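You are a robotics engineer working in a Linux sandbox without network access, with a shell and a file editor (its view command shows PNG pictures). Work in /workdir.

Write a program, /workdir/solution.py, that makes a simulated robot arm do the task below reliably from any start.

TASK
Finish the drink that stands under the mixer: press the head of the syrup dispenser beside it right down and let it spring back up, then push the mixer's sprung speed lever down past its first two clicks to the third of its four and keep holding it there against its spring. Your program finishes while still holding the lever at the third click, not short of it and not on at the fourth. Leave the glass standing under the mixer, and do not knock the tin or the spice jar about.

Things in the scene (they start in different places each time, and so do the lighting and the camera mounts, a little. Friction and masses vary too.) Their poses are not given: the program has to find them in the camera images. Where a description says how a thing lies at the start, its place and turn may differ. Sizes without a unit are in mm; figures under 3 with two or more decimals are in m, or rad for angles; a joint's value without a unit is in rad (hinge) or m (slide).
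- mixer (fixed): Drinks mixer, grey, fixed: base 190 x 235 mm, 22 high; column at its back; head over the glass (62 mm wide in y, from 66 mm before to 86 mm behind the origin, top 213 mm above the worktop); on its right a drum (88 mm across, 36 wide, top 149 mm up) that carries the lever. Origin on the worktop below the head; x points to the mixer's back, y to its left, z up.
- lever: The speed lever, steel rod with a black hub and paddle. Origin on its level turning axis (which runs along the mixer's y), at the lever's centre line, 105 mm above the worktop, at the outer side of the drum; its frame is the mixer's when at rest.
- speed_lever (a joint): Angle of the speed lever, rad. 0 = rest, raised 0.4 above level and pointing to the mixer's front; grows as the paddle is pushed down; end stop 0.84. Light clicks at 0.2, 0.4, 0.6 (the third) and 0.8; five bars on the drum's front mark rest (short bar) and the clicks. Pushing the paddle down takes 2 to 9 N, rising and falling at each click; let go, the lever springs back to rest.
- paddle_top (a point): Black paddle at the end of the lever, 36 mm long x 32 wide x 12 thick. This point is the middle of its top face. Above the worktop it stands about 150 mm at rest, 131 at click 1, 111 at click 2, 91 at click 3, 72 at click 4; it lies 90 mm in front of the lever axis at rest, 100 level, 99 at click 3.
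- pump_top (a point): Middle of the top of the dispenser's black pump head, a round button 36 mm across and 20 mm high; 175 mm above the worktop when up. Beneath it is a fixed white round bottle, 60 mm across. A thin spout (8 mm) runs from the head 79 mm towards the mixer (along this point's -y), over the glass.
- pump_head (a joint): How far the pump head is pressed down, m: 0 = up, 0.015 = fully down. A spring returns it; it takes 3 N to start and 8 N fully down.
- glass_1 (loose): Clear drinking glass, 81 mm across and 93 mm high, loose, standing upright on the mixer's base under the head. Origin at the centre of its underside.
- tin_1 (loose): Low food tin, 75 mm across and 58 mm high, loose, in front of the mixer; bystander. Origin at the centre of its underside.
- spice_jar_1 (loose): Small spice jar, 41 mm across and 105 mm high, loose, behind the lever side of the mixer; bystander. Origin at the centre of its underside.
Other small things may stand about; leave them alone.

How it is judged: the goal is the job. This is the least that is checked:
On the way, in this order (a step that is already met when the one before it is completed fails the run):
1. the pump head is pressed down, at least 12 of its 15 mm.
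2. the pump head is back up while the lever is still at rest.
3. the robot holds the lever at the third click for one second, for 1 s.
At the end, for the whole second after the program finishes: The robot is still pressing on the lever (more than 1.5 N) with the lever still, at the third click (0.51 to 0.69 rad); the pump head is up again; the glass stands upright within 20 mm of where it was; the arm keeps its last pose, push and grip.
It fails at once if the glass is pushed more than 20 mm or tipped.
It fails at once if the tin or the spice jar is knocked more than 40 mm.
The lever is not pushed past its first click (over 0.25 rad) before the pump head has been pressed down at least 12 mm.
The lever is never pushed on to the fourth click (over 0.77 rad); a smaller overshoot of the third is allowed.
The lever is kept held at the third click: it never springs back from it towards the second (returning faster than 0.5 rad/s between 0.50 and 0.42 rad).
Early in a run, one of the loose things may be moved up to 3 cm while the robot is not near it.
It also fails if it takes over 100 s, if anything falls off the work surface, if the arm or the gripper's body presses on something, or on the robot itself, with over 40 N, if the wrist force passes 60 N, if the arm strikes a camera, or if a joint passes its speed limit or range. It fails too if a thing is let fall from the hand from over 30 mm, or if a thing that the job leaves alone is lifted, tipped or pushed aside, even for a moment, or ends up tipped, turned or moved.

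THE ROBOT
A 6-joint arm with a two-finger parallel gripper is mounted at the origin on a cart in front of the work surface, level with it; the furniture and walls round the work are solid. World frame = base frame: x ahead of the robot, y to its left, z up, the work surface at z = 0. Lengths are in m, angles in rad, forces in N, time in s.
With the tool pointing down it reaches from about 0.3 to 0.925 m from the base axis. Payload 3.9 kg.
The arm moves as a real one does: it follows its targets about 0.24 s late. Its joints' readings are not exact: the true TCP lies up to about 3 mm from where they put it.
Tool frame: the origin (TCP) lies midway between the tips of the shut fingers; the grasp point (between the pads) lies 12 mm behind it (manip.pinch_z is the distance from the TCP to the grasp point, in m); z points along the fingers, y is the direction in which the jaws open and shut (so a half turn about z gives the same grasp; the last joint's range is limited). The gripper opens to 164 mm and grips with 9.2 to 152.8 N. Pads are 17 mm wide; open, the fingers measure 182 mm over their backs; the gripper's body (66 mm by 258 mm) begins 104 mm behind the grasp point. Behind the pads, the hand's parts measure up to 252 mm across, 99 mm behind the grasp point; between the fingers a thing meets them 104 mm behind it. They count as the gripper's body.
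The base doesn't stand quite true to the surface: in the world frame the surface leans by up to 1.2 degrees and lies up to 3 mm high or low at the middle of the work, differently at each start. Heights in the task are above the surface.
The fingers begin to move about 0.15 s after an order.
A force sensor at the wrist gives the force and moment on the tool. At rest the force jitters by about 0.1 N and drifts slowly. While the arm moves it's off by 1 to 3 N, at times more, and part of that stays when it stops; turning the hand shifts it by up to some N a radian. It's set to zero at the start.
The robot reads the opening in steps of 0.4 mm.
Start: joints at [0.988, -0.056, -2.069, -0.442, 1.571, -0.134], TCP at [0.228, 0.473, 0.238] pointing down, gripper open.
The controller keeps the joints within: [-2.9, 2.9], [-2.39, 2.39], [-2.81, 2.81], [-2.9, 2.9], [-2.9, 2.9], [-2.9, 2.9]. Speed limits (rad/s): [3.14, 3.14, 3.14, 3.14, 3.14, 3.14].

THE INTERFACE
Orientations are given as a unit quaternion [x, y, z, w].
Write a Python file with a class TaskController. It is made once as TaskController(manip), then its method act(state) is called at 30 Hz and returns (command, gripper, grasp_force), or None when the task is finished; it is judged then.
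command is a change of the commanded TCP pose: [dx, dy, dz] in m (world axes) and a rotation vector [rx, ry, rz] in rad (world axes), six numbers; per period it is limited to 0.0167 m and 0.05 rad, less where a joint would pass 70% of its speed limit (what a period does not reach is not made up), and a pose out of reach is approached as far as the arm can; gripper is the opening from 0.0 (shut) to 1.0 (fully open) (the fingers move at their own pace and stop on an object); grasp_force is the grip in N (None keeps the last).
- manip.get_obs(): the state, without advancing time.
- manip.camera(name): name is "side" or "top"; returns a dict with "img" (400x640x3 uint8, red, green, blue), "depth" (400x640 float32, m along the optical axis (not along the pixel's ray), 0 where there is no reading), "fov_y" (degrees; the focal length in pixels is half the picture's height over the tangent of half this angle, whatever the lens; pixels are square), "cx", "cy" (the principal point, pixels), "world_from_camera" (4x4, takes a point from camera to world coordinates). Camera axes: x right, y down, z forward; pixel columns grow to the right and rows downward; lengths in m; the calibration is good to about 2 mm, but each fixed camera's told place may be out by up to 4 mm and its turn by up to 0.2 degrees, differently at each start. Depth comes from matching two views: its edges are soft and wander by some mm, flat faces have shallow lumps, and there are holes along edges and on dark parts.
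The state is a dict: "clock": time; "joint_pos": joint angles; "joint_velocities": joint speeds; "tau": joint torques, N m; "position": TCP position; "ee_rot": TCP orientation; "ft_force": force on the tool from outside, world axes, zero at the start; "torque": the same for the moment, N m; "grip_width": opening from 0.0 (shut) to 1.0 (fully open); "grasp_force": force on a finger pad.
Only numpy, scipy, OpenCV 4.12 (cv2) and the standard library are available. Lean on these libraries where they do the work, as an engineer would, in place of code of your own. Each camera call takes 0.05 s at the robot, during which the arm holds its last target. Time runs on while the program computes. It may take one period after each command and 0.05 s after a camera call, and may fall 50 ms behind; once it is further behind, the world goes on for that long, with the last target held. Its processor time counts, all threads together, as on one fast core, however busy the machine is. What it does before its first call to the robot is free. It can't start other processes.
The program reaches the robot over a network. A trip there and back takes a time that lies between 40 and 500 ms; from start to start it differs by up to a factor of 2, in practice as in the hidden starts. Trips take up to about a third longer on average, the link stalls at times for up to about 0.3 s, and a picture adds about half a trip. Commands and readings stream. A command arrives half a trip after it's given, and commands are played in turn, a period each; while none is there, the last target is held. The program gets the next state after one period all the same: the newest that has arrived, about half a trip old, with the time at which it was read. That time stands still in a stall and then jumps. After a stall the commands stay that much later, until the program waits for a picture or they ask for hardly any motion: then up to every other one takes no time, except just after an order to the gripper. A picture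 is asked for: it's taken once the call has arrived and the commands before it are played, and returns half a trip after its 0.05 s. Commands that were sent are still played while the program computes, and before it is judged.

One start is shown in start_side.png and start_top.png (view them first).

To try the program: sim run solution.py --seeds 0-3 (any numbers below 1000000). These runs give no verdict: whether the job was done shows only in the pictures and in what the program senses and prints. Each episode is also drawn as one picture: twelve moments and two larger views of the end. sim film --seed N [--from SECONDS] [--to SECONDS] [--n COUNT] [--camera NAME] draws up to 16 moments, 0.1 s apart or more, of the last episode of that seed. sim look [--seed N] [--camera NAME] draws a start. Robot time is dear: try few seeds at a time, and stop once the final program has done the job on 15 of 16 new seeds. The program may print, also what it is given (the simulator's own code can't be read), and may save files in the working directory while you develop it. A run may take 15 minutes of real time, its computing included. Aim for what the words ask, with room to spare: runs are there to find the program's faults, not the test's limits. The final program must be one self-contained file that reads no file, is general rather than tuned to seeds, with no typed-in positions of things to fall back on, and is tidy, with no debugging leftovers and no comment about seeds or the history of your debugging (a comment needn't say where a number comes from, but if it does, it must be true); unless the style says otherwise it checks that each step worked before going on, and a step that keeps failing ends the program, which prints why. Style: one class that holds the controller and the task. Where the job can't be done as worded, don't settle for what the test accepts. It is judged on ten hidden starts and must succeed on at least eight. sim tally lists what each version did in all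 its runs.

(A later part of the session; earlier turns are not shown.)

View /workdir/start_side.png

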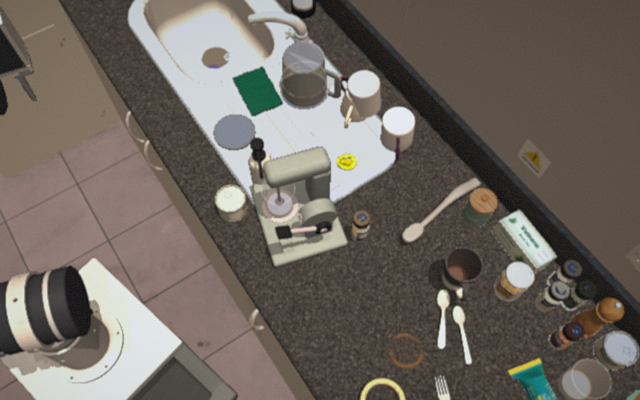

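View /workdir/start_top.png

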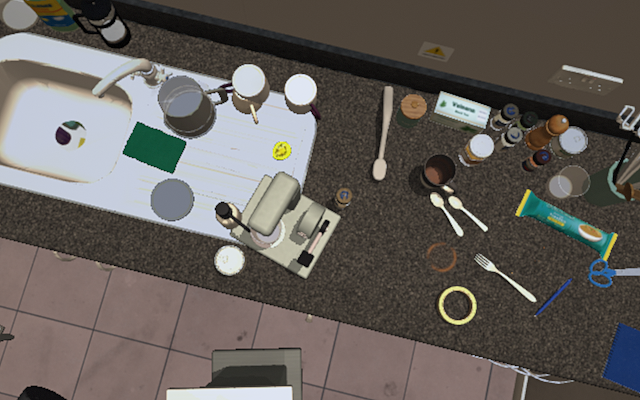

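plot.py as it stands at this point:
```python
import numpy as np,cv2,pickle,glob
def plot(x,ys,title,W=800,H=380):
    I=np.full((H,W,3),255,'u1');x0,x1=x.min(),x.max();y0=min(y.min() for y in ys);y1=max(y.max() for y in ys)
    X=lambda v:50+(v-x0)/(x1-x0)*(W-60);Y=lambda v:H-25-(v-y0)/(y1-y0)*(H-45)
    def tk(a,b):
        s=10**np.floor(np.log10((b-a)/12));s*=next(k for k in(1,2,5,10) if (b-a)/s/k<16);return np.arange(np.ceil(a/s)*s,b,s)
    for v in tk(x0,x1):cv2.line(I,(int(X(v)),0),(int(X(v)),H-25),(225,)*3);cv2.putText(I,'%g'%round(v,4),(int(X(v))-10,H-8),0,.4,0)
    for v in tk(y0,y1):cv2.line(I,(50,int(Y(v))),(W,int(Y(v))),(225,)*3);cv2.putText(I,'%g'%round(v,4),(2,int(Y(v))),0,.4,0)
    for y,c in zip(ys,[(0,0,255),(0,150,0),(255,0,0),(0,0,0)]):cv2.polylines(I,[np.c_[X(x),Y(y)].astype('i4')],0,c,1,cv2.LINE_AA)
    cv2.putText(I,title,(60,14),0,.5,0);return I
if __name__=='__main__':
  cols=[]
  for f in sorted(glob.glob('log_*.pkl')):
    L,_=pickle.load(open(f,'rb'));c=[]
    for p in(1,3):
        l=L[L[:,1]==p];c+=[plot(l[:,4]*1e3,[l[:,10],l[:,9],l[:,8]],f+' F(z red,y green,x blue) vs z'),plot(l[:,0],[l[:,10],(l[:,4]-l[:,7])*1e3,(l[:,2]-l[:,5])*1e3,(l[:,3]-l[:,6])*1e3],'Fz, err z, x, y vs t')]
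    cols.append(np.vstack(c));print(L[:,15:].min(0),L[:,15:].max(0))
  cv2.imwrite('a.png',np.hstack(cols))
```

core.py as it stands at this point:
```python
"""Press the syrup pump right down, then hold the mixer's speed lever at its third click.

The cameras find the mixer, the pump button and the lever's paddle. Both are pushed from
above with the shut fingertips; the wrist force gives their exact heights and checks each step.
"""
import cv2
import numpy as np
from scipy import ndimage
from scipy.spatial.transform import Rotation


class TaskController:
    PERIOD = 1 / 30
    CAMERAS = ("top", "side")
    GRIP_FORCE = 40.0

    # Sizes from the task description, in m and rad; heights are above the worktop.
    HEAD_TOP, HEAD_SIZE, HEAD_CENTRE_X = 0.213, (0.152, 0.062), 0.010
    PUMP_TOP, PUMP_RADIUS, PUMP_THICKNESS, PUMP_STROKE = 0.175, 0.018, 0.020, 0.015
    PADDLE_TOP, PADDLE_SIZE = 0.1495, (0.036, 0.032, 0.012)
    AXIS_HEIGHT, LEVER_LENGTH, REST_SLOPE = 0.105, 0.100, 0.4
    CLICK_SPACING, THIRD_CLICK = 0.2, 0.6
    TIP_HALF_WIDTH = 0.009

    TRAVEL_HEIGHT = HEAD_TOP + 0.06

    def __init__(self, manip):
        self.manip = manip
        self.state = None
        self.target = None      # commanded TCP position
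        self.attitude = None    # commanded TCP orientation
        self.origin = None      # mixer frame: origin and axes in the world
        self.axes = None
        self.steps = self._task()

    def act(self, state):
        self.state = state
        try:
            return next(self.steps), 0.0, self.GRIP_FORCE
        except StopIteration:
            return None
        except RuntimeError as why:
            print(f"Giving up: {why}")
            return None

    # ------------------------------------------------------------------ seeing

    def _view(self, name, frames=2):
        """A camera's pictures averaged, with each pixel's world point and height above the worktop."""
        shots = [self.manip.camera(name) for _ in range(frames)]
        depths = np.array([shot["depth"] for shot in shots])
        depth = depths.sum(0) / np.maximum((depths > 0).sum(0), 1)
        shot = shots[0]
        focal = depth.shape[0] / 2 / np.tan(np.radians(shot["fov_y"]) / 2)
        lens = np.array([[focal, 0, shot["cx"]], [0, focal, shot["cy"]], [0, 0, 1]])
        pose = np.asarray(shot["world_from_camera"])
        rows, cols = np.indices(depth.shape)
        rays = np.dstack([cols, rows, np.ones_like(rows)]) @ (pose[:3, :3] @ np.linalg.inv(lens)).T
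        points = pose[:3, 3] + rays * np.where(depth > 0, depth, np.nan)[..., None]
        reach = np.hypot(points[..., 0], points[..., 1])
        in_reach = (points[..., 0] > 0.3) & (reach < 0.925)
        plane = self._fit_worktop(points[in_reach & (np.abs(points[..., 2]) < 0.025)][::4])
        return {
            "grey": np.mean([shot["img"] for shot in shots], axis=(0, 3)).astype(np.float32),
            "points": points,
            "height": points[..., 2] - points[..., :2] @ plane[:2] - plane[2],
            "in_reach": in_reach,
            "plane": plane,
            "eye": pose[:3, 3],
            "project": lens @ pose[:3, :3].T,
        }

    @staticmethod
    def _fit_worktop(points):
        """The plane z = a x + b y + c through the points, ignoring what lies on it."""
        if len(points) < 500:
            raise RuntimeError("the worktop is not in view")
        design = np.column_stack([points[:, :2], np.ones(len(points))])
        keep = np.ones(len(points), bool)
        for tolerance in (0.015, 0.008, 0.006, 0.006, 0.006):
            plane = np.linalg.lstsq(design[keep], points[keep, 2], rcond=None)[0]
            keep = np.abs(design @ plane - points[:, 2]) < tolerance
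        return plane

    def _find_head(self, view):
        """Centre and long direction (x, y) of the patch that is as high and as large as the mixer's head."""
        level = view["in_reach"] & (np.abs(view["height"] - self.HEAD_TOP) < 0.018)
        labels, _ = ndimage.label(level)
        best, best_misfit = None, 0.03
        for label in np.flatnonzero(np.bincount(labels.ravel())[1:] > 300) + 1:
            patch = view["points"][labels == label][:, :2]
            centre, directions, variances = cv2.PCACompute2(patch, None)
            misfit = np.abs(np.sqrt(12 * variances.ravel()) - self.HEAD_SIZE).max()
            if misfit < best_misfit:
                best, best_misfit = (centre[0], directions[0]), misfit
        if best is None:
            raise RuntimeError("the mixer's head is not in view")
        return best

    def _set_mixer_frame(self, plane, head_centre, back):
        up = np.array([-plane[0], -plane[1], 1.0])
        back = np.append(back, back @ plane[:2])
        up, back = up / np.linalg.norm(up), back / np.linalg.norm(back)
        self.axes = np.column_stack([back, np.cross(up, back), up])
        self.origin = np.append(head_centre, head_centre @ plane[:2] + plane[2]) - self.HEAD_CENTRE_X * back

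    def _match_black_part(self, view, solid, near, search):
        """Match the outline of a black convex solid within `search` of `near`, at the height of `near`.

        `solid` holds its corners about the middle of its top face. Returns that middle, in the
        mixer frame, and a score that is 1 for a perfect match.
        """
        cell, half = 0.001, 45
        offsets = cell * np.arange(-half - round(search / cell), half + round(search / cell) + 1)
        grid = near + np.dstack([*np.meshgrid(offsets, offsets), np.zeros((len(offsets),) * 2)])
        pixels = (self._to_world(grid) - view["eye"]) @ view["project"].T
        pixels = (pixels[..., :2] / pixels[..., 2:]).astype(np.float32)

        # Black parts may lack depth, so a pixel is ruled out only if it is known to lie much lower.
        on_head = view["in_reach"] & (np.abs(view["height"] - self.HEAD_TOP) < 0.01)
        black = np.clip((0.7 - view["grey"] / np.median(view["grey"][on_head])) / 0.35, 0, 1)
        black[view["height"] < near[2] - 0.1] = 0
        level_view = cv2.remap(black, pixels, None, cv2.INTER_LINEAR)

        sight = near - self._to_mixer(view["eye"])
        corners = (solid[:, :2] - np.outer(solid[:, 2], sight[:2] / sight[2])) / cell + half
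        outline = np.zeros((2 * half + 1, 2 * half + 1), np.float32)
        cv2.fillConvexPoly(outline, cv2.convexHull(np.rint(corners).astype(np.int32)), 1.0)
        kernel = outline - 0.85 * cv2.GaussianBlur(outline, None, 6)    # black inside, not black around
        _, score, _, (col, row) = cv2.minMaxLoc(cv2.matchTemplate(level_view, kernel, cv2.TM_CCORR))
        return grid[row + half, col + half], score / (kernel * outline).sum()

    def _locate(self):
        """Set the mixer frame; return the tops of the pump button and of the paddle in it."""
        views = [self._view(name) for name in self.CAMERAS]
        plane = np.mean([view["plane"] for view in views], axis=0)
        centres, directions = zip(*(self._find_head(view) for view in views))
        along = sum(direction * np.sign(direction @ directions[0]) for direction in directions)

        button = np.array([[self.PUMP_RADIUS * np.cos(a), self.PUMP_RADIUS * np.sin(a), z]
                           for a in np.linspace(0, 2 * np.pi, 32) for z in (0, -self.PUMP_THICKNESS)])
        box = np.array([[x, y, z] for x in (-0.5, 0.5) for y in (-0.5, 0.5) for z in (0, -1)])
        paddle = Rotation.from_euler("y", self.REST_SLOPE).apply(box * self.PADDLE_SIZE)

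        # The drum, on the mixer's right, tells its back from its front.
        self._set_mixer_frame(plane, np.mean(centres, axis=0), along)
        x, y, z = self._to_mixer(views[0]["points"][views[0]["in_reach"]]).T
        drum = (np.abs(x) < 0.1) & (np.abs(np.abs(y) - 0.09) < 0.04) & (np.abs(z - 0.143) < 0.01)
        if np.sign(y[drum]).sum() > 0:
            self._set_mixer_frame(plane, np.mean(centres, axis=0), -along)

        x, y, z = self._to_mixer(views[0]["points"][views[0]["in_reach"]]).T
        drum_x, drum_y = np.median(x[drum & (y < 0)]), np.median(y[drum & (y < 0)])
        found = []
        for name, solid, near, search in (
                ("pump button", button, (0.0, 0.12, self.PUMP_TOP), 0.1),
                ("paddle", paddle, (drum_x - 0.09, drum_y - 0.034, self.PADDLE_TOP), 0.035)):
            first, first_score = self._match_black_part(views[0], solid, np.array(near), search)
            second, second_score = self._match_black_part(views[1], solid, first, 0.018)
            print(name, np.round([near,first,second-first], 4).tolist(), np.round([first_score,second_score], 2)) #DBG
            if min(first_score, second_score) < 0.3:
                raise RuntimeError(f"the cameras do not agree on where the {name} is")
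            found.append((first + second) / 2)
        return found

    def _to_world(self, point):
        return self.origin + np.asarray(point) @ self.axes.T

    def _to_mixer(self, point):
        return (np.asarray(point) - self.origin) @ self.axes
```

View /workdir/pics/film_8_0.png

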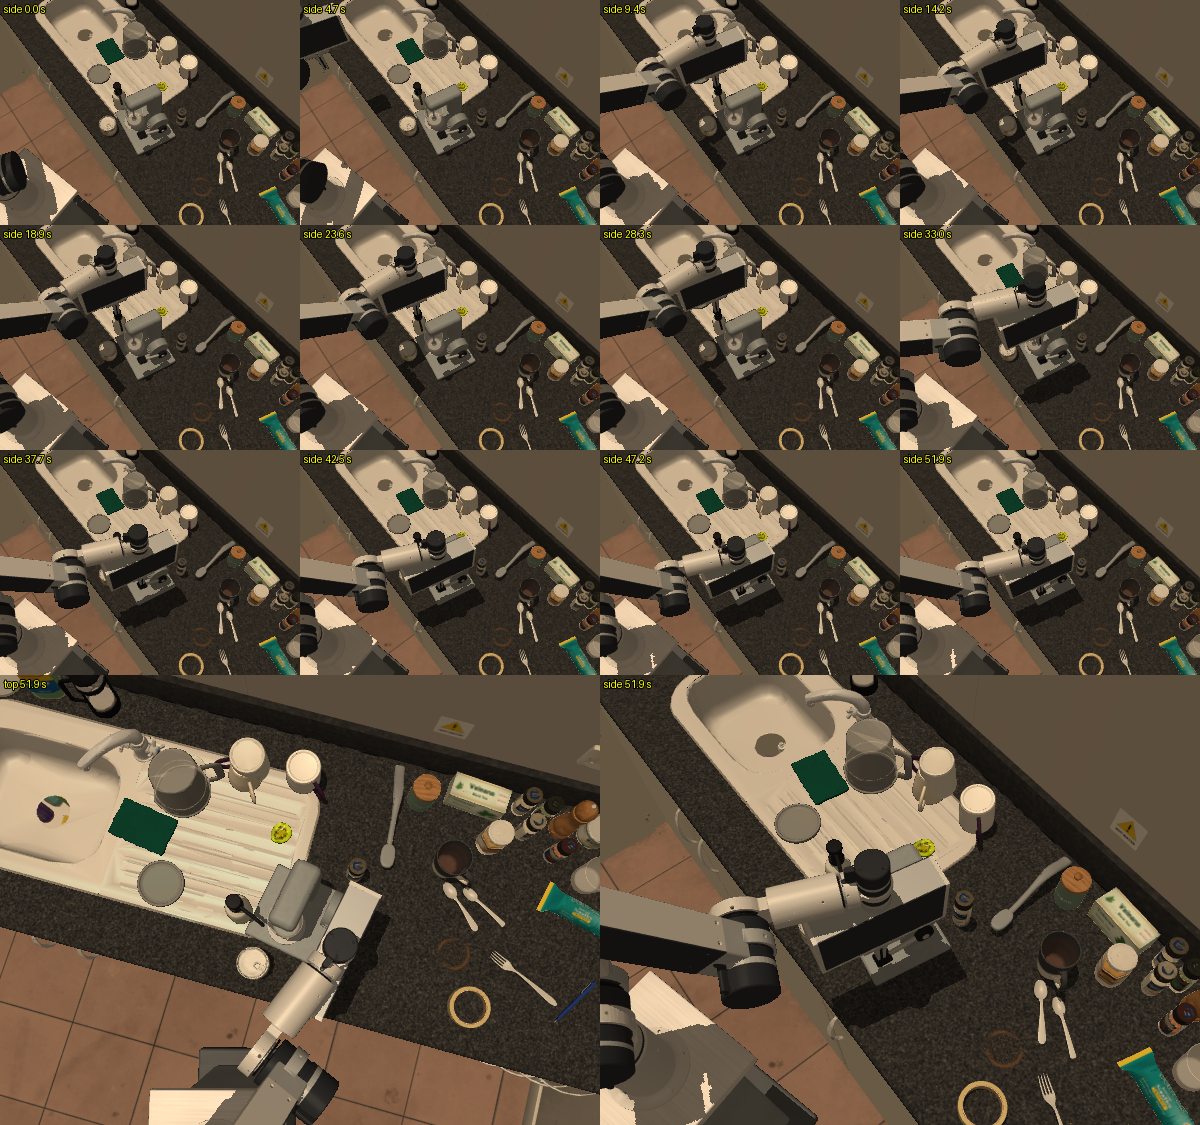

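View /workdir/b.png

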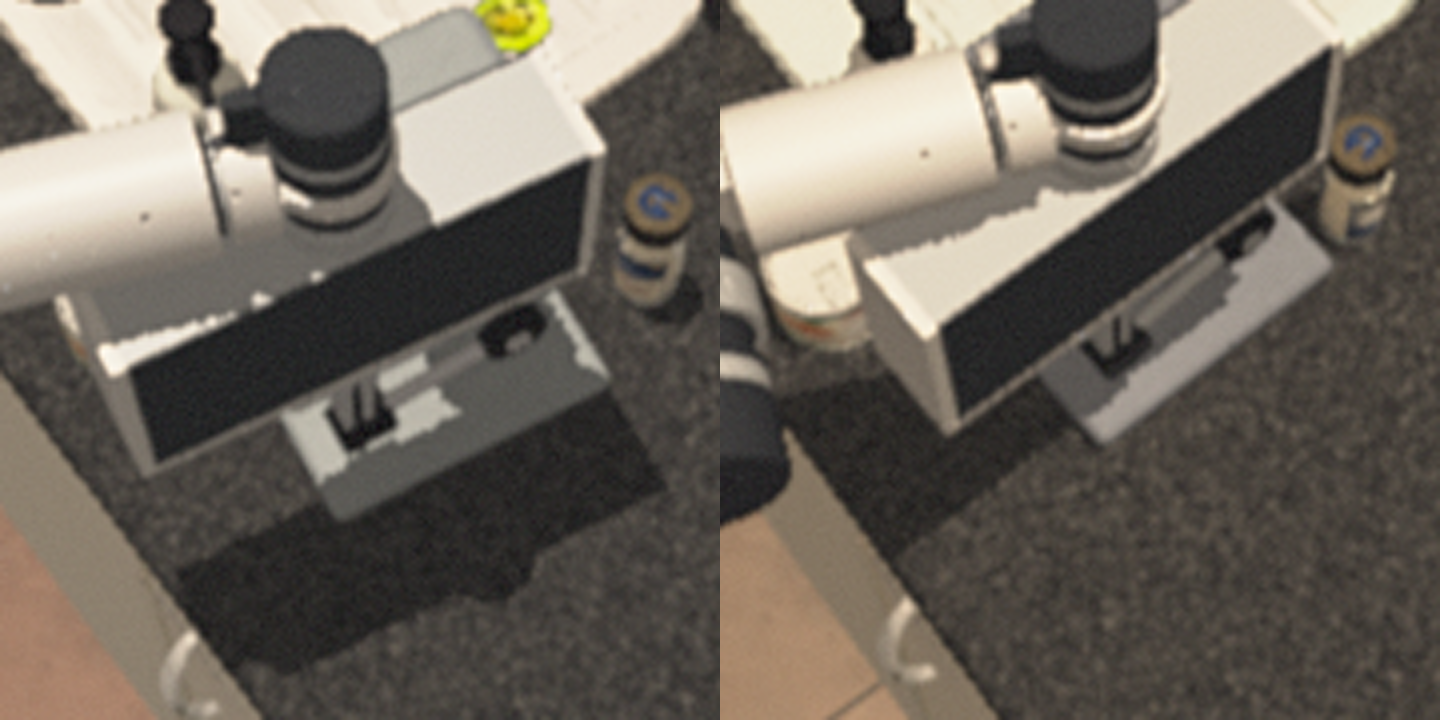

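```bash
cd /workdir; cat > solution.py <<'E'
"""Press the syrup pump right down, then hold the mixer's speed lever at its third click.

The cameras find the mixer, the pump button and the lever's paddle. Both are pushed from above
with the shut fingertips. The wrist force finds the pump's end stop and counts the lever's clicks.
Points are in the mixer's frame (x to its back, y to its left, z up) unless said otherwise.
"""
import cv2
import numpy as np
from scipy import ndimage, signal
from scipy.spatial.transform import Rotation


class TaskController:
    PERIOD = 1 / 30
    UP = np.array([0.0, 0.0, 1.0])

    # Sizes in m and rad; heights are above the worktop.
    HEAD_TOP, HEAD_SIZE, HEAD_CENTRE_X = 0.213, (0.152, 0.062), 0.010
    DRUM_TOP, DRUM_WIDTH = 0.149, 0.036
    PUMP_TOP, PUMP_RADIUS, PUMP_THICKNESS, PUMP_STROKE = 0.175, 0.018, 0.020, 0.015
    PADDLE_SIZE = (0.036, 0.032, 0.012)
    AXIS_HEIGHT, LEVER_LENGTH, REST_SLOPE = 0.105, 0.100, 0.4
    CLICK_SPACING, WANTED_CLICK = 0.2, 3
    TIP_HALF_WIDTH = 0.009

    TRAVEL_HEIGHT, HOVER = HEAD_TOP + 0.06, 0.015
    TRAVEL_SPEED, LIFT_SPEED, PRESS_SPEED = 0.2, 0.08, 0.007    # m/s
    GRIP_FORCE, TOUCH_FORCE, STOP_FORCE = 40.0, 1.5, 11.0       # N

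    def __init__(self, manip):
        self.manip = manip
        self.state = None
        self.target = self.attitude = None      # commanded TCP pose, world
        self.lookout = None                     # a TCP position out of the cameras' way, world
        self.origin = self.axes = None          # the mixer's frame in the world
        self.pump = self.paddle = None          # middles of their top faces, at rest
        self.tare = 0.0
        self.trace = []                         # (fingertip height, upward force) since the last tare
        self.steps = self._task()

    def act(self, state):
        self.state = state
        try:
            return next(self.steps), 0.0, self.GRIP_FORCE
        except StopIteration:
            return None
        except RuntimeError as why:
            print(f"Giving up: {why}.")
            return None

    # ---------------------------------------------------------------- the task

    def _task(self):
        self.target = self.lookout = np.array(self.state["position"])
        self.attitude = Rotation.from_quat(self.state["ee_rot"])
        self._look()
        yield from self._with_retry(self._press_pump)
        yield from self._release_pump()
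        yield from self._with_retry(self._touch_paddle)
        yield from self._push_lever()
        yield from self._hold_lever()

    def _with_retry(self, step):
        """Do a step; if it fails, stand back, look afresh and do it once more."""
        try:
            yield from step()
        except RuntimeError as why:
            print(f"Trying again: {why}.")
            yield from self._travel(self._to_mixer(self.lookout))
            self._look()
            yield from step()

    def _press_pump(self):
        """Press the pump head until its end stop is felt."""
        top = yield from self._touch(self.pump, "pump button")
        step = 0.0004       # the stop is stiff, so the last bit is taken in small steps
        descent = self._height() - (top - self.PUMP_STROKE) - step
        for _ in range(12):
            yield from self._shift(-descent, until=lambda: self._force() > self.STOP_FORCE)
            force = yield from self._settle()
            if force > self.STOP_FORCE:
                break
            descent = step
        else:
            raise RuntimeError("the pump's end stop was not felt")
        stroke = top - self._height()
        if stroke < self.PUMP_STROKE - 0.002:
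            raise RuntimeError(f"the pump head stopped after only {1000 * stroke:.1f} mm")
        print(f"Pump pressed {1000 * stroke:.1f} mm, on to its stop with {force:.1f} N.")
        # The stop's known height fixes the worktop's level better than the cameras do.
        self.origin = self._to_world((self._height() - (self.PUMP_TOP - self.PUMP_STROKE)) * self.UP)

    def _release_pump(self):
        """Let the pump head up, and check that it follows the fingertips to the top."""
        slack = 0.0015
        yield from self._shift(self.PUMP_TOP - slack - self._height())
        near_top = yield from self._settle()
        yield from self._shift(4 * slack)
        clear = yield from self._settle()
        if near_top - clear < self.TOUCH_FORCE:
            top = yield from self._touch(self.pump, "released pump button")
            if top < self.PUMP_TOP - slack:
                raise RuntimeError("the pump head did not spring back up")
        print("Pump head sprang back up.")

    def _touch_paddle(self):
        yield from self._touch(self._tip_on_paddle(0.0), "paddle")

    def _push_lever(self):
        """Swing the lever to just short of the wanted click, then on to where that click is felt to lie."""
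        wanted = self.WANTED_CLICK * self.CLICK_SPACING
        yield from self._swing_lever(wanted - self.CLICK_SPACING / 4)
        count, lag = self._feel_clicks()
        if count != self.WANTED_CLICK or abs(lag) > 0.4 * self.CLICK_SPACING:
            raise RuntimeError(f"felt {count} clicks of the lever, {lag:+.2f} rad from where they should be")
        yield from self._swing_lever(wanted + lag)
        print(f"Felt {count} clicks, {lag:+.3f} rad from where they were expected; "
              f"the lever is at {self._lever_angle(self._height()) - lag:.3f} rad.")

    def _swing_lever(self, goal):
        """Follow the paddle's arc to a lever angle."""
        def blocked():
            return self._force() > 2 * self.STOP_FORCE

        sag = self._to_mixer(self.target) - self._to_mixer(self.state["position"])
        start = self._lever_angle(self._height())
        for angle in np.linspace(start, goal, int(abs(goal - start) / 0.04) + 2)[1:]:
            yield from self._move(self._tip_on_paddle(angle) + sag, self.PRESS_SPEED, until=blocked)
            if blocked():
                yield from self._shift(self.PRESS_SPEED, speed=self.LIFT_SPEED)
                raise RuntimeError("the lever is blocked")
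        yield from self._settle()

    def _feel_clicks(self):
        """The number of clicks in the force trace, and how much further on (rad) they lie than expected.

        The force goes through one wave per click: over a crest, through a trough, and back to
        its mean at the middle of the click.
        """
        heights, forces = np.array(sorted(self.trace, reverse=True)).T
        felt = self._lever_angle(heights)
        angles = np.arange(felt[0], felt[-1], 0.002)
        forces = ndimage.gaussian_filter1d(np.interp(angles, felt, forces), 3)
        crests, _ = signal.find_peaks(forces, prominence=1.2)

        late = angles > angles[-1] - 1.5 * self.CLICK_SPACING
        phase = 2 * np.pi * angles[late] / self.CLICK_SPACING
        design = np.column_stack([np.sin(phase), np.cos(phase), phase, np.ones_like(phase)])
        sine, cosine = np.linalg.lstsq(design, forces[late], rcond=None)[0][:2]
        return len(crests), np.arctan2(-cosine, sine) * self.CLICK_SPACING / (2 * np.pi)

    def _hold_lever(self):
        """Stay still, and check that the lever keeps pushing back."""
        for _ in range(4):
            force = yield from self._wait(0.5)
            if force < self.TOUCH_FORCE:
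                raise RuntimeError("the lever no longer pushes on the fingertips")
        print(f"Holding the lever at click {self.WANTED_CLICK} with {force:.1f} N.")

    # ---------------------------------------------------------------- geometry

    def _paddle_from_axis(self, angle):
        """The middle of the paddle's top face, from the lever's axis, at a lever angle."""
        arm = [-self.LEVER_LENGTH, 0.0, self.PADDLE_SIZE[2] / 2]
        return Rotation.from_euler("y", self.REST_SLOPE - angle).apply(arm)

    def _tip_on_paddle(self, angle):
        """The TCP over the paddle's middle, with the fingertips' edge resting on its sloping face."""
        edge = self.TIP_HALF_WIDTH * abs(np.tan(self.REST_SLOPE - angle))
        return self.paddle + self._paddle_from_axis(angle) - self._paddle_from_axis(0.0) + edge * self.UP

    def _lever_angle(self, tip_height):
        angles = np.linspace(0.84, -0.2, 53)
        return np.interp(tip_height, [self._tip_on_paddle(angle)[2] for angle in angles], angles)

    def _to_world(self, point):
        return self.origin + np.asarray(point) @ self.axes.T

    def _to_mixer(self, point):
        return (np.asarray(point) - self.origin) @ self.axes

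    # ---------------------------------------------------------------- moving and feeling

    def _height(self):
        return self._to_mixer(self.state["position"])[2]

    def _force(self):
        return self.state["ft_force"] @ self.axes[:, 2] - self.tare

    def _command(self, shift=(0.0, 0.0, 0.0), turn=(0.0, 0.0, 0.0)):
        """One period's command (world axes); keeps the commanded pose and the force trace up to date."""
        self.trace.append((self._height(), self._force()))
        self.target = self.target + shift
        self.attitude = Rotation.from_rotvec(turn) * self.attitude
        return np.concatenate([shift, turn])

    def _move(self, goal, speed, attitude=None, until=None):
        """Move straight at a mean speed, easing in and out when fast; `until` may end the move early."""
        shift = self._to_world(goal) - self.target
        turn = np.zeros(3) if attitude is None else (attitude * self.attitude.inv()).as_rotvec()
        duration = max(np.linalg.norm(shift) / speed, np.linalg.norm(turn) / 0.5)
        progress = np.linspace(0, 1, int(duration / self.PERIOD) + 2)
        if speed > self.PRESS_SPEED:
            progress = (1 - np.cos(np.pi * progress)) / 2
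        for share in np.diff(progress):
            if until and until():
                return
            yield self._command(share * shift, share * turn)

    def _shift(self, rise, speed=PRESS_SPEED, until=None):
        yield from self._move(self._to_mixer(self.target) + rise * self.UP, speed, until=until)

    def _wait(self, seconds):
        """Hold still for this long on the robot's clock; returns the median force."""
        end = self.state["clock"] + seconds
        forces = []
        while self.state["clock"] < end:
            yield self._command()
            forces.append(self._force())
        return np.median(forces)

    def _settle(self):
        """Wait until the arm has carried out all commands and come to rest; returns the force then."""
        self.manip.camera("top")    # returns only once the commands sent before it have been played
        self.state = self.manip.get_obs()
        yield from self._wait(0.45)
        return (yield from self._wait(0.15))

    def _travel(self, goal):
        """Go over the top of the mixer to a point, with the hand's long side along the mixer's head."""
        back, left, up = self.axes.T
        attitude = min((Rotation.from_matrix(np.column_stack([sign * left, sign * back, -up])) for sign in (1, -1)),
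                       key=lambda option: (option * self.attitude.inv()).magnitude())
        yield from self._move([*self._to_mixer(self.target)[:2], self.TRAVEL_HEIGHT], self.LIFT_SPEED)
        yield from self._move([*goal[:2], self.TRAVEL_HEIGHT], self.TRAVEL_SPEED, attitude)
        yield from self._move(goal, self.LIFT_SPEED)
        self.tare += yield from self._settle()
        self.trace = []
        miss = np.linalg.norm(self._to_mixer(self.state["position"]) - goal)
        if miss > 0.004:
            raise RuntimeError(f"the arm stopped {1000 * miss:.0f} mm from its goal")

    def _touch(self, point, name):
        """Come down on a sprung part until it pushes back; returns the height at which it was met."""
        def touching():
            return len(self.trace) >= 3 and all(force > self.TOUCH_FORCE for _, force in self.trace[-3:])

        yield from self._travel(point + self.HOVER * self.UP)
        for _ in range(3):
            yield from self._move(point - 0.01 * self.UP, self.PRESS_SPEED, until=touching)
            if (yield from self._settle()) > self.TOUCH_FORCE:
                heights, forces = np.array(self.trace).T
                return heights[ndimage.median_filter(forces, 5) < self.TOUCH_FORCE].min(initial=heights[0])
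        raise RuntimeError(f"the {name} was not felt where it was seen")

    # ---------------------------------------------------------------- seeing

    def _look(self):
        """Find the mixer, the pump button and the paddle, with more pictures each time it fails."""
        for frames in (2, 3, 4):
            try:
                return self._locate(self._view("top", frames), self._view("side", frames))
            except RuntimeError as why:
                failure = why
        raise failure

    def _locate(self, top, side):
        plane = (top["plane"] + side["plane"]) / 2
        centres, directions = zip(self._find_head(top), self._find_head(side))
        along = sum(direction * np.sign(direction @ directions[0]) for direction in directions)

        # The drum, on the mixer's right, tells its back from its front.
        options = []
        for back in (along, -along):
            self.origin, self.axes = self._mixer_frame(plane, np.mean(centres, axis=0), back)
            points = self._to_mixer(top["points"][top["in_reach"]])
            x, y, z = points.T
            on_drum = (np.abs(x) < 0.1) & (-0.13 < y) & (y < -0.05) & (np.abs(z - self.DRUM_TOP + 0.005) < 0.01)
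            options.append((points[on_drum], self.origin, self.axes))
        drum, self.origin, self.axes = max(options, key=lambda option: len(option[0]))
        if len(drum) < 100:
            raise RuntimeError("the mixer's drum is not in view")
        drum_x, drum_y, _ = np.median(drum, axis=0)
        axis = np.array([drum_x, drum_y - (self.DRUM_WIDTH + self.PADDLE_SIZE[1]) / 2, self.AXIS_HEIGHT])

        box = np.array([[x, y, z] for x in (-0.5, 0.5) for y in (-0.5, 0.5) for z in (0, -1)])
        paddle = Rotation.from_euler("y", self.REST_SLOPE).apply(box * self.PADDLE_SIZE)
        button = np.array([[self.PUMP_RADIUS * np.cos(a), self.PUMP_RADIUS * np.sin(a), z]
                           for a in np.linspace(0, 2 * np.pi, 32) for z in (0, -self.PUMP_THICKNESS)])
        opposite_lever = np.array([0.0, -axis[1], self.PUMP_TOP])
        self.paddle = self._find_part(top, side, "paddle", paddle, axis + self._paddle_from_axis(0.0), 0.035)
        self.pump = self._find_part(top, side, "pump button", button, opposite_lever, 0.1)

    def _view(self, name, frames):
        """A camera's pictures averaged, with each pixel's world point and height above the worktop."""
        shots = [self.manip.camera(name) for _ in range(frames)]
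        depths = np.array([shot["depth"] for shot in shots])
        depth = depths.sum(0) / np.maximum((depths > 0).sum(0), 1)
        shot = shots[0]
        focal = depth.shape[0] / 2 / np.tan(np.radians(shot["fov_y"]) / 2)
        lens = np.array([[focal, 0, shot["cx"]], [0, focal, shot["cy"]], [0, 0, 1]])
        pose = np.asarray(shot["world_from_camera"])
        rows, cols = np.indices(depth.shape)
        rays = np.dstack([cols, rows, np.ones_like(rows)]) @ (pose[:3, :3] @ np.linalg.inv(lens)).T
        points = pose[:3, 3] + rays * np.where(depth > 0, depth, np.nan)[..., None]
        in_reach = (points[..., 0] > 0.3) & (np.hypot(points[..., 0], points[..., 1]) < 0.925)
        plane = self._fit_worktop(points[in_reach & (np.abs(points[..., 2]) < 0.025)][::4])
        return {
            "grey": np.mean([shot["img"] for shot in shots], axis=(0, 3)).astype(np.float32),
            "points": points,
            "height": points[..., 2] - points[..., :2] @ plane[:2] - plane[2],
            "in_reach": in_reach,
            "plane": plane,
            "eye": pose[:3, 3],
            "project": lens @ pose[:3, :3].T,
        }

    @staticmethod
    def _fit_worktop(points):
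        """The plane z = a x + b y + c through world points, ignoring what lies on it."""
        if len(points) < 500:
            raise RuntimeError("the worktop is not in view")
        design = np.column_stack([points[:, :2], np.ones(len(points))])
        keep = np.ones(len(points), bool)
        for tolerance in (0.015, 0.008, 0.006, 0.006, 0.006):
            plane = np.linalg.lstsq(design[keep], points[keep, 2], rcond=None)[0]
            keep = np.abs(design @ plane - points[:, 2]) < tolerance
        return plane

    def _find_head(self, view):
        """World centre and long direction (x, y) of the patch as high and as large as the mixer's head."""
        labels, _ = ndimage.label(view["in_reach"] & (np.abs(view["height"] - self.HEAD_TOP) < 0.018))
        best, best_misfit = None, 0.03
        for label in np.flatnonzero(np.bincount(labels.ravel())[1:] > 300) + 1:
            centre, directions, variances = cv2.PCACompute2(view["points"][labels == label][:, :2], None)
            misfit = np.abs(np.sqrt(12 * variances.ravel()) - self.HEAD_SIZE).max()
            if misfit < best_misfit:
                best, best_misfit = (centre[0], directions[0]), misfit
        if best is None:
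            raise RuntimeError("the mixer's head is not in view")
        return best

    def _mixer_frame(self, plane, head_centre, back):
        """The mixer's origin and axes in the world."""
        up = np.array([-plane[0], -plane[1], 1.0])
        back = np.append(back, back @ plane[:2])
        up, back = up / np.linalg.norm(up), back / np.linalg.norm(back)
        origin = np.append(head_centre, head_centre @ plane[:2] + plane[2]) - self.HEAD_CENTRE_X * back
        return origin, np.column_stack([back, np.cross(up, back), up])

    def _find_part(self, top, side, name, solid, near, search):
        """Find a black part from above and confirm it from the side; returns the mean of the two places."""
        first, first_score = self._match_outline(top, solid, near, search)
        second, second_score = self._match_outline(side, solid, first, 0.018)
        if min(first_score, second_score) < 0.3:
            raise RuntimeError(f"the {name} is not seen by both cameras")
        return (first + second) / 2

    def _match_outline(self, view, solid, near, search):
        """Match the outline of a black convex solid within `search` of `near`, at the height of `near`.

        `solid` holds its corners about the middle of its top face. Returns that middle and a
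        score that is 1 for a perfect match.
        """
        cell, half = 0.001, 45
        offsets = cell * np.arange(-half - round(search / cell), half + round(search / cell) + 1)
        grid = near + np.dstack([*np.meshgrid(offsets, offsets), np.zeros((len(offsets),) * 2)])
        pixels = (self._to_world(grid) - view["eye"]) @ view["project"].T
        pixels = (pixels[..., :2] / pixels[..., 2:]).astype(np.float32)

        # Black is judged against the mixer's grey head. Black parts may lack depth, so a pixel
        # is ruled out only if it is known to lie much lower.
        on_head = view["in_reach"] & (np.abs(view["height"] - self.HEAD_TOP) < 0.01)
        black = np.clip((0.7 - view["grey"] / np.median(view["grey"][on_head])) / 0.35, 0, 1)
        black[view["height"] < near[2] - 0.1] = 0
        level_view = cv2.remap(black, pixels, None, cv2.INTER_LINEAR)

        sight = near - self._to_mixer(view["eye"])
        corners = (solid[:, :2] - np.outer(solid[:, 2], sight[:2] / sight[2])) / cell + half
        outline = np.zeros((2 * half + 1, 2 * half + 1), np.float32)
        cv2.fillConvexPoly(outline, cv2.convexHull(np.rint(corners).astype(np.int32)), 1.0)
        kernel = outline - 0.85 * cv2.GaussianBlur(outline, None, 6)    # black inside, not black around
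        _, score, _, (col, row) = cv2.minMaxLoc(cv2.matchTemplate(level_view, kernel, cv2.TM_CCORR))
        return grid[row + half, col + half], score / (kernel * outline).sum()
E
cat > hook.py <<'E'

Base=TaskController
class TaskController(Base):
    def _match_outline(s,*a):
        r=Base._match_outline(s,*a);print('  match',np.round(r[0],3),round(r[1],2),np.round(r[0]-a[2],3));return r
    def _touch(s,p,n):
        h=yield from Base._touch(s,p,n);print('  touch',n,round((h-p[2])*1e3,1),s.state['clock']);s.pics.append((s.manip.camera('side'),s.state['position']));return h
    def _task(s):
        s.pics=[]
        yield from Base._task(s)
        import pickle
        s.pics.append((s.manip.camera('side'),s.state['position']))
        t=np.array(s.trace);pickle.dump((s._lever_angle(t[:,0]),t[:,1],s.pics),open('tr_%d.pkl'%(s.origin[0]*1e5),'wb'))
E
cat solution.py hook.py > dbg.py; sim run dbg.py --seeds 2-5
cat > p2.py <<'E'
from plot import *
R=[]
for f in sorted(glob.glob('tr_*.pkl')):
    q,F,pics=pickle.load(open(f,'rb'));r=[plot(q,[F],f,700,320)]
    for c,p in pics:
        T=c['world_from_camera'];x=T[:3,:3].T@(p-T[:3,3]);fo=200/np.tan(np.radians(c['fov_y'])/2);u,v=(x[:2]/x[2]*fo+[c['cx'],c['cy']]).astype(int)
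        r.append(cv2.resize((255*(c['img'][v-32:v+32,u-32:u+32,::-1]/255)**.6).astype('u1'),None,fx=5,fy=5,interpolation=cv2.INTER_CUBIC))
    R.append(np.hstack(r))
cv2.imwrite('a.png',np.vstack(R))
E
python3 p2.py
```

View /workdir/a.png

```text
seed 2: ran (54.45 s)
  peaks (forces smoothed over 0.04 s; joint_speed as a share of its limit): {'wrist_N': 20.15, 'joint_speed': 0.21}
  printed:
      match [-0.059 -0.118  0.149] 0.66 [0.014 0.006 0.   ]
      match [-0.061 -0.112  0.149] 0.57 [-0.002  0.006  0.   ]
      match [-0.05   0.11   0.175] 0.74 [-0.05  -0.014  0.   ]
      match [-0.053  0.111  0.175] 0.58 [-0.003  0.001  0.   ]
      touch pump button -2.1 13.8833
    Pump pressed 15.2 mm, on to its stop with 16.5 N.
    Pump head sprang back up.
      touch paddle 1.3 37.5917
    Felt 3 clicks, -0.010 rad from where they were expected; the lever is at 0.602 rad.
    Holding the lever at click 3 with 5.2 N.
seed 3: ran (50.49 s)
  peaks (forces smoothed over 0.04 s; joint_speed as a share of its limit): {'wrist_N': 20.36, 'joint_speed': 0.23}
  printed:
      match [-0.05  -0.119  0.149] 0.7 [0.011 0.006 0.   ]
      match [-0.049 -0.116  0.149] 0.51 [0.001 0.003 0.   ]
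      match [-0.055  0.109  0.175] 0.66 [-0.055 -0.016  0.   ]
      match [-0.055  0.105  0.175] 0.61 [ 0.    -0.004  0.   ]
      touch pump button -1.2 12.7167
    Pump pressed 15.3 mm, on to its stop with 17.0 N.
    Pump head sprang back up.
      touch paddle -1.4 34.725
    Felt 3 clicks, +0.008 rad from where they were expected; the lever is at 0.602 rad.
    Holding the lever at click 3 with 4.6 N.
seed 4: ran (53.63 s)
  peaks (forces smoothed over 0.04 s; joint_speed as a share of its limit): {'wrist_N': 16.76, 'joint_speed': 0.22}
  printed:
      match [-0.065 -0.123  0.149] 0.69 [0.006 0.002 0.   ]
      match [-0.058 -0.119  0.149] 0.53 [0.007 0.004 0.   ]
      match [-0.059  0.115  0.175] 0.78 [-0.059 -0.01   0.   ]
      match [-0.056  0.111  0.175] 0.61 [ 0.003 -0.004  0.   ]
      touch pump button -0.6 13.8583
    Pump pressed 15.3 mm, on to its stop with 14.2 N.
    Pump head sprang back up.
      touch paddle 2.5 37.0083
    Felt 3 clicks, -0.001 rad from where they were expected; the lever is at 0.601 rad.
    Holding the lever at click 3 with 4.2 N.
seed 5: ran (54.41 s)
  peaks (forces smoothed over 0.04 s; joint_speed as a share of its limit): {'wrist_N': 16.84, 'joint_speed': 0.22}
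  printed:
      match [-0.049 -0.117  0.149] 0.65 [0.016 0.002 0.   ]
      match [-0.056 -0.12   0.149] 0.54 [-0.007 -0.003  0.   ]
      match [-0.054  0.105  0.175] 0.76 [-0.054 -0.014  0.   ]
      match [-0.055  0.105  0.175] 0.59 [-0.001  0.     0.   ]
      touch pump button -2.5 13.9583
    Pump pressed 15.3 mm, on to its stop with 14.4 N.
    Pump head sprang back up.
      touch paddle 1.7 37.6
    Felt 3 clicks, -0.002 rad from where they were expected; the lever is at 0.602 rad.
    Holding the lever at click 3 with 3.9 N.
seed 2 drawn, picture: /workdir/pics/film_12_2.png
seed 3 drawn, picture: /workdir/pics/film_12_3.png
seed 4 drawn, picture: /workdir/pics/film_12_4.png
seed 5 drawn, picture: /workdir/pics/film_12_5.png
4 run
```

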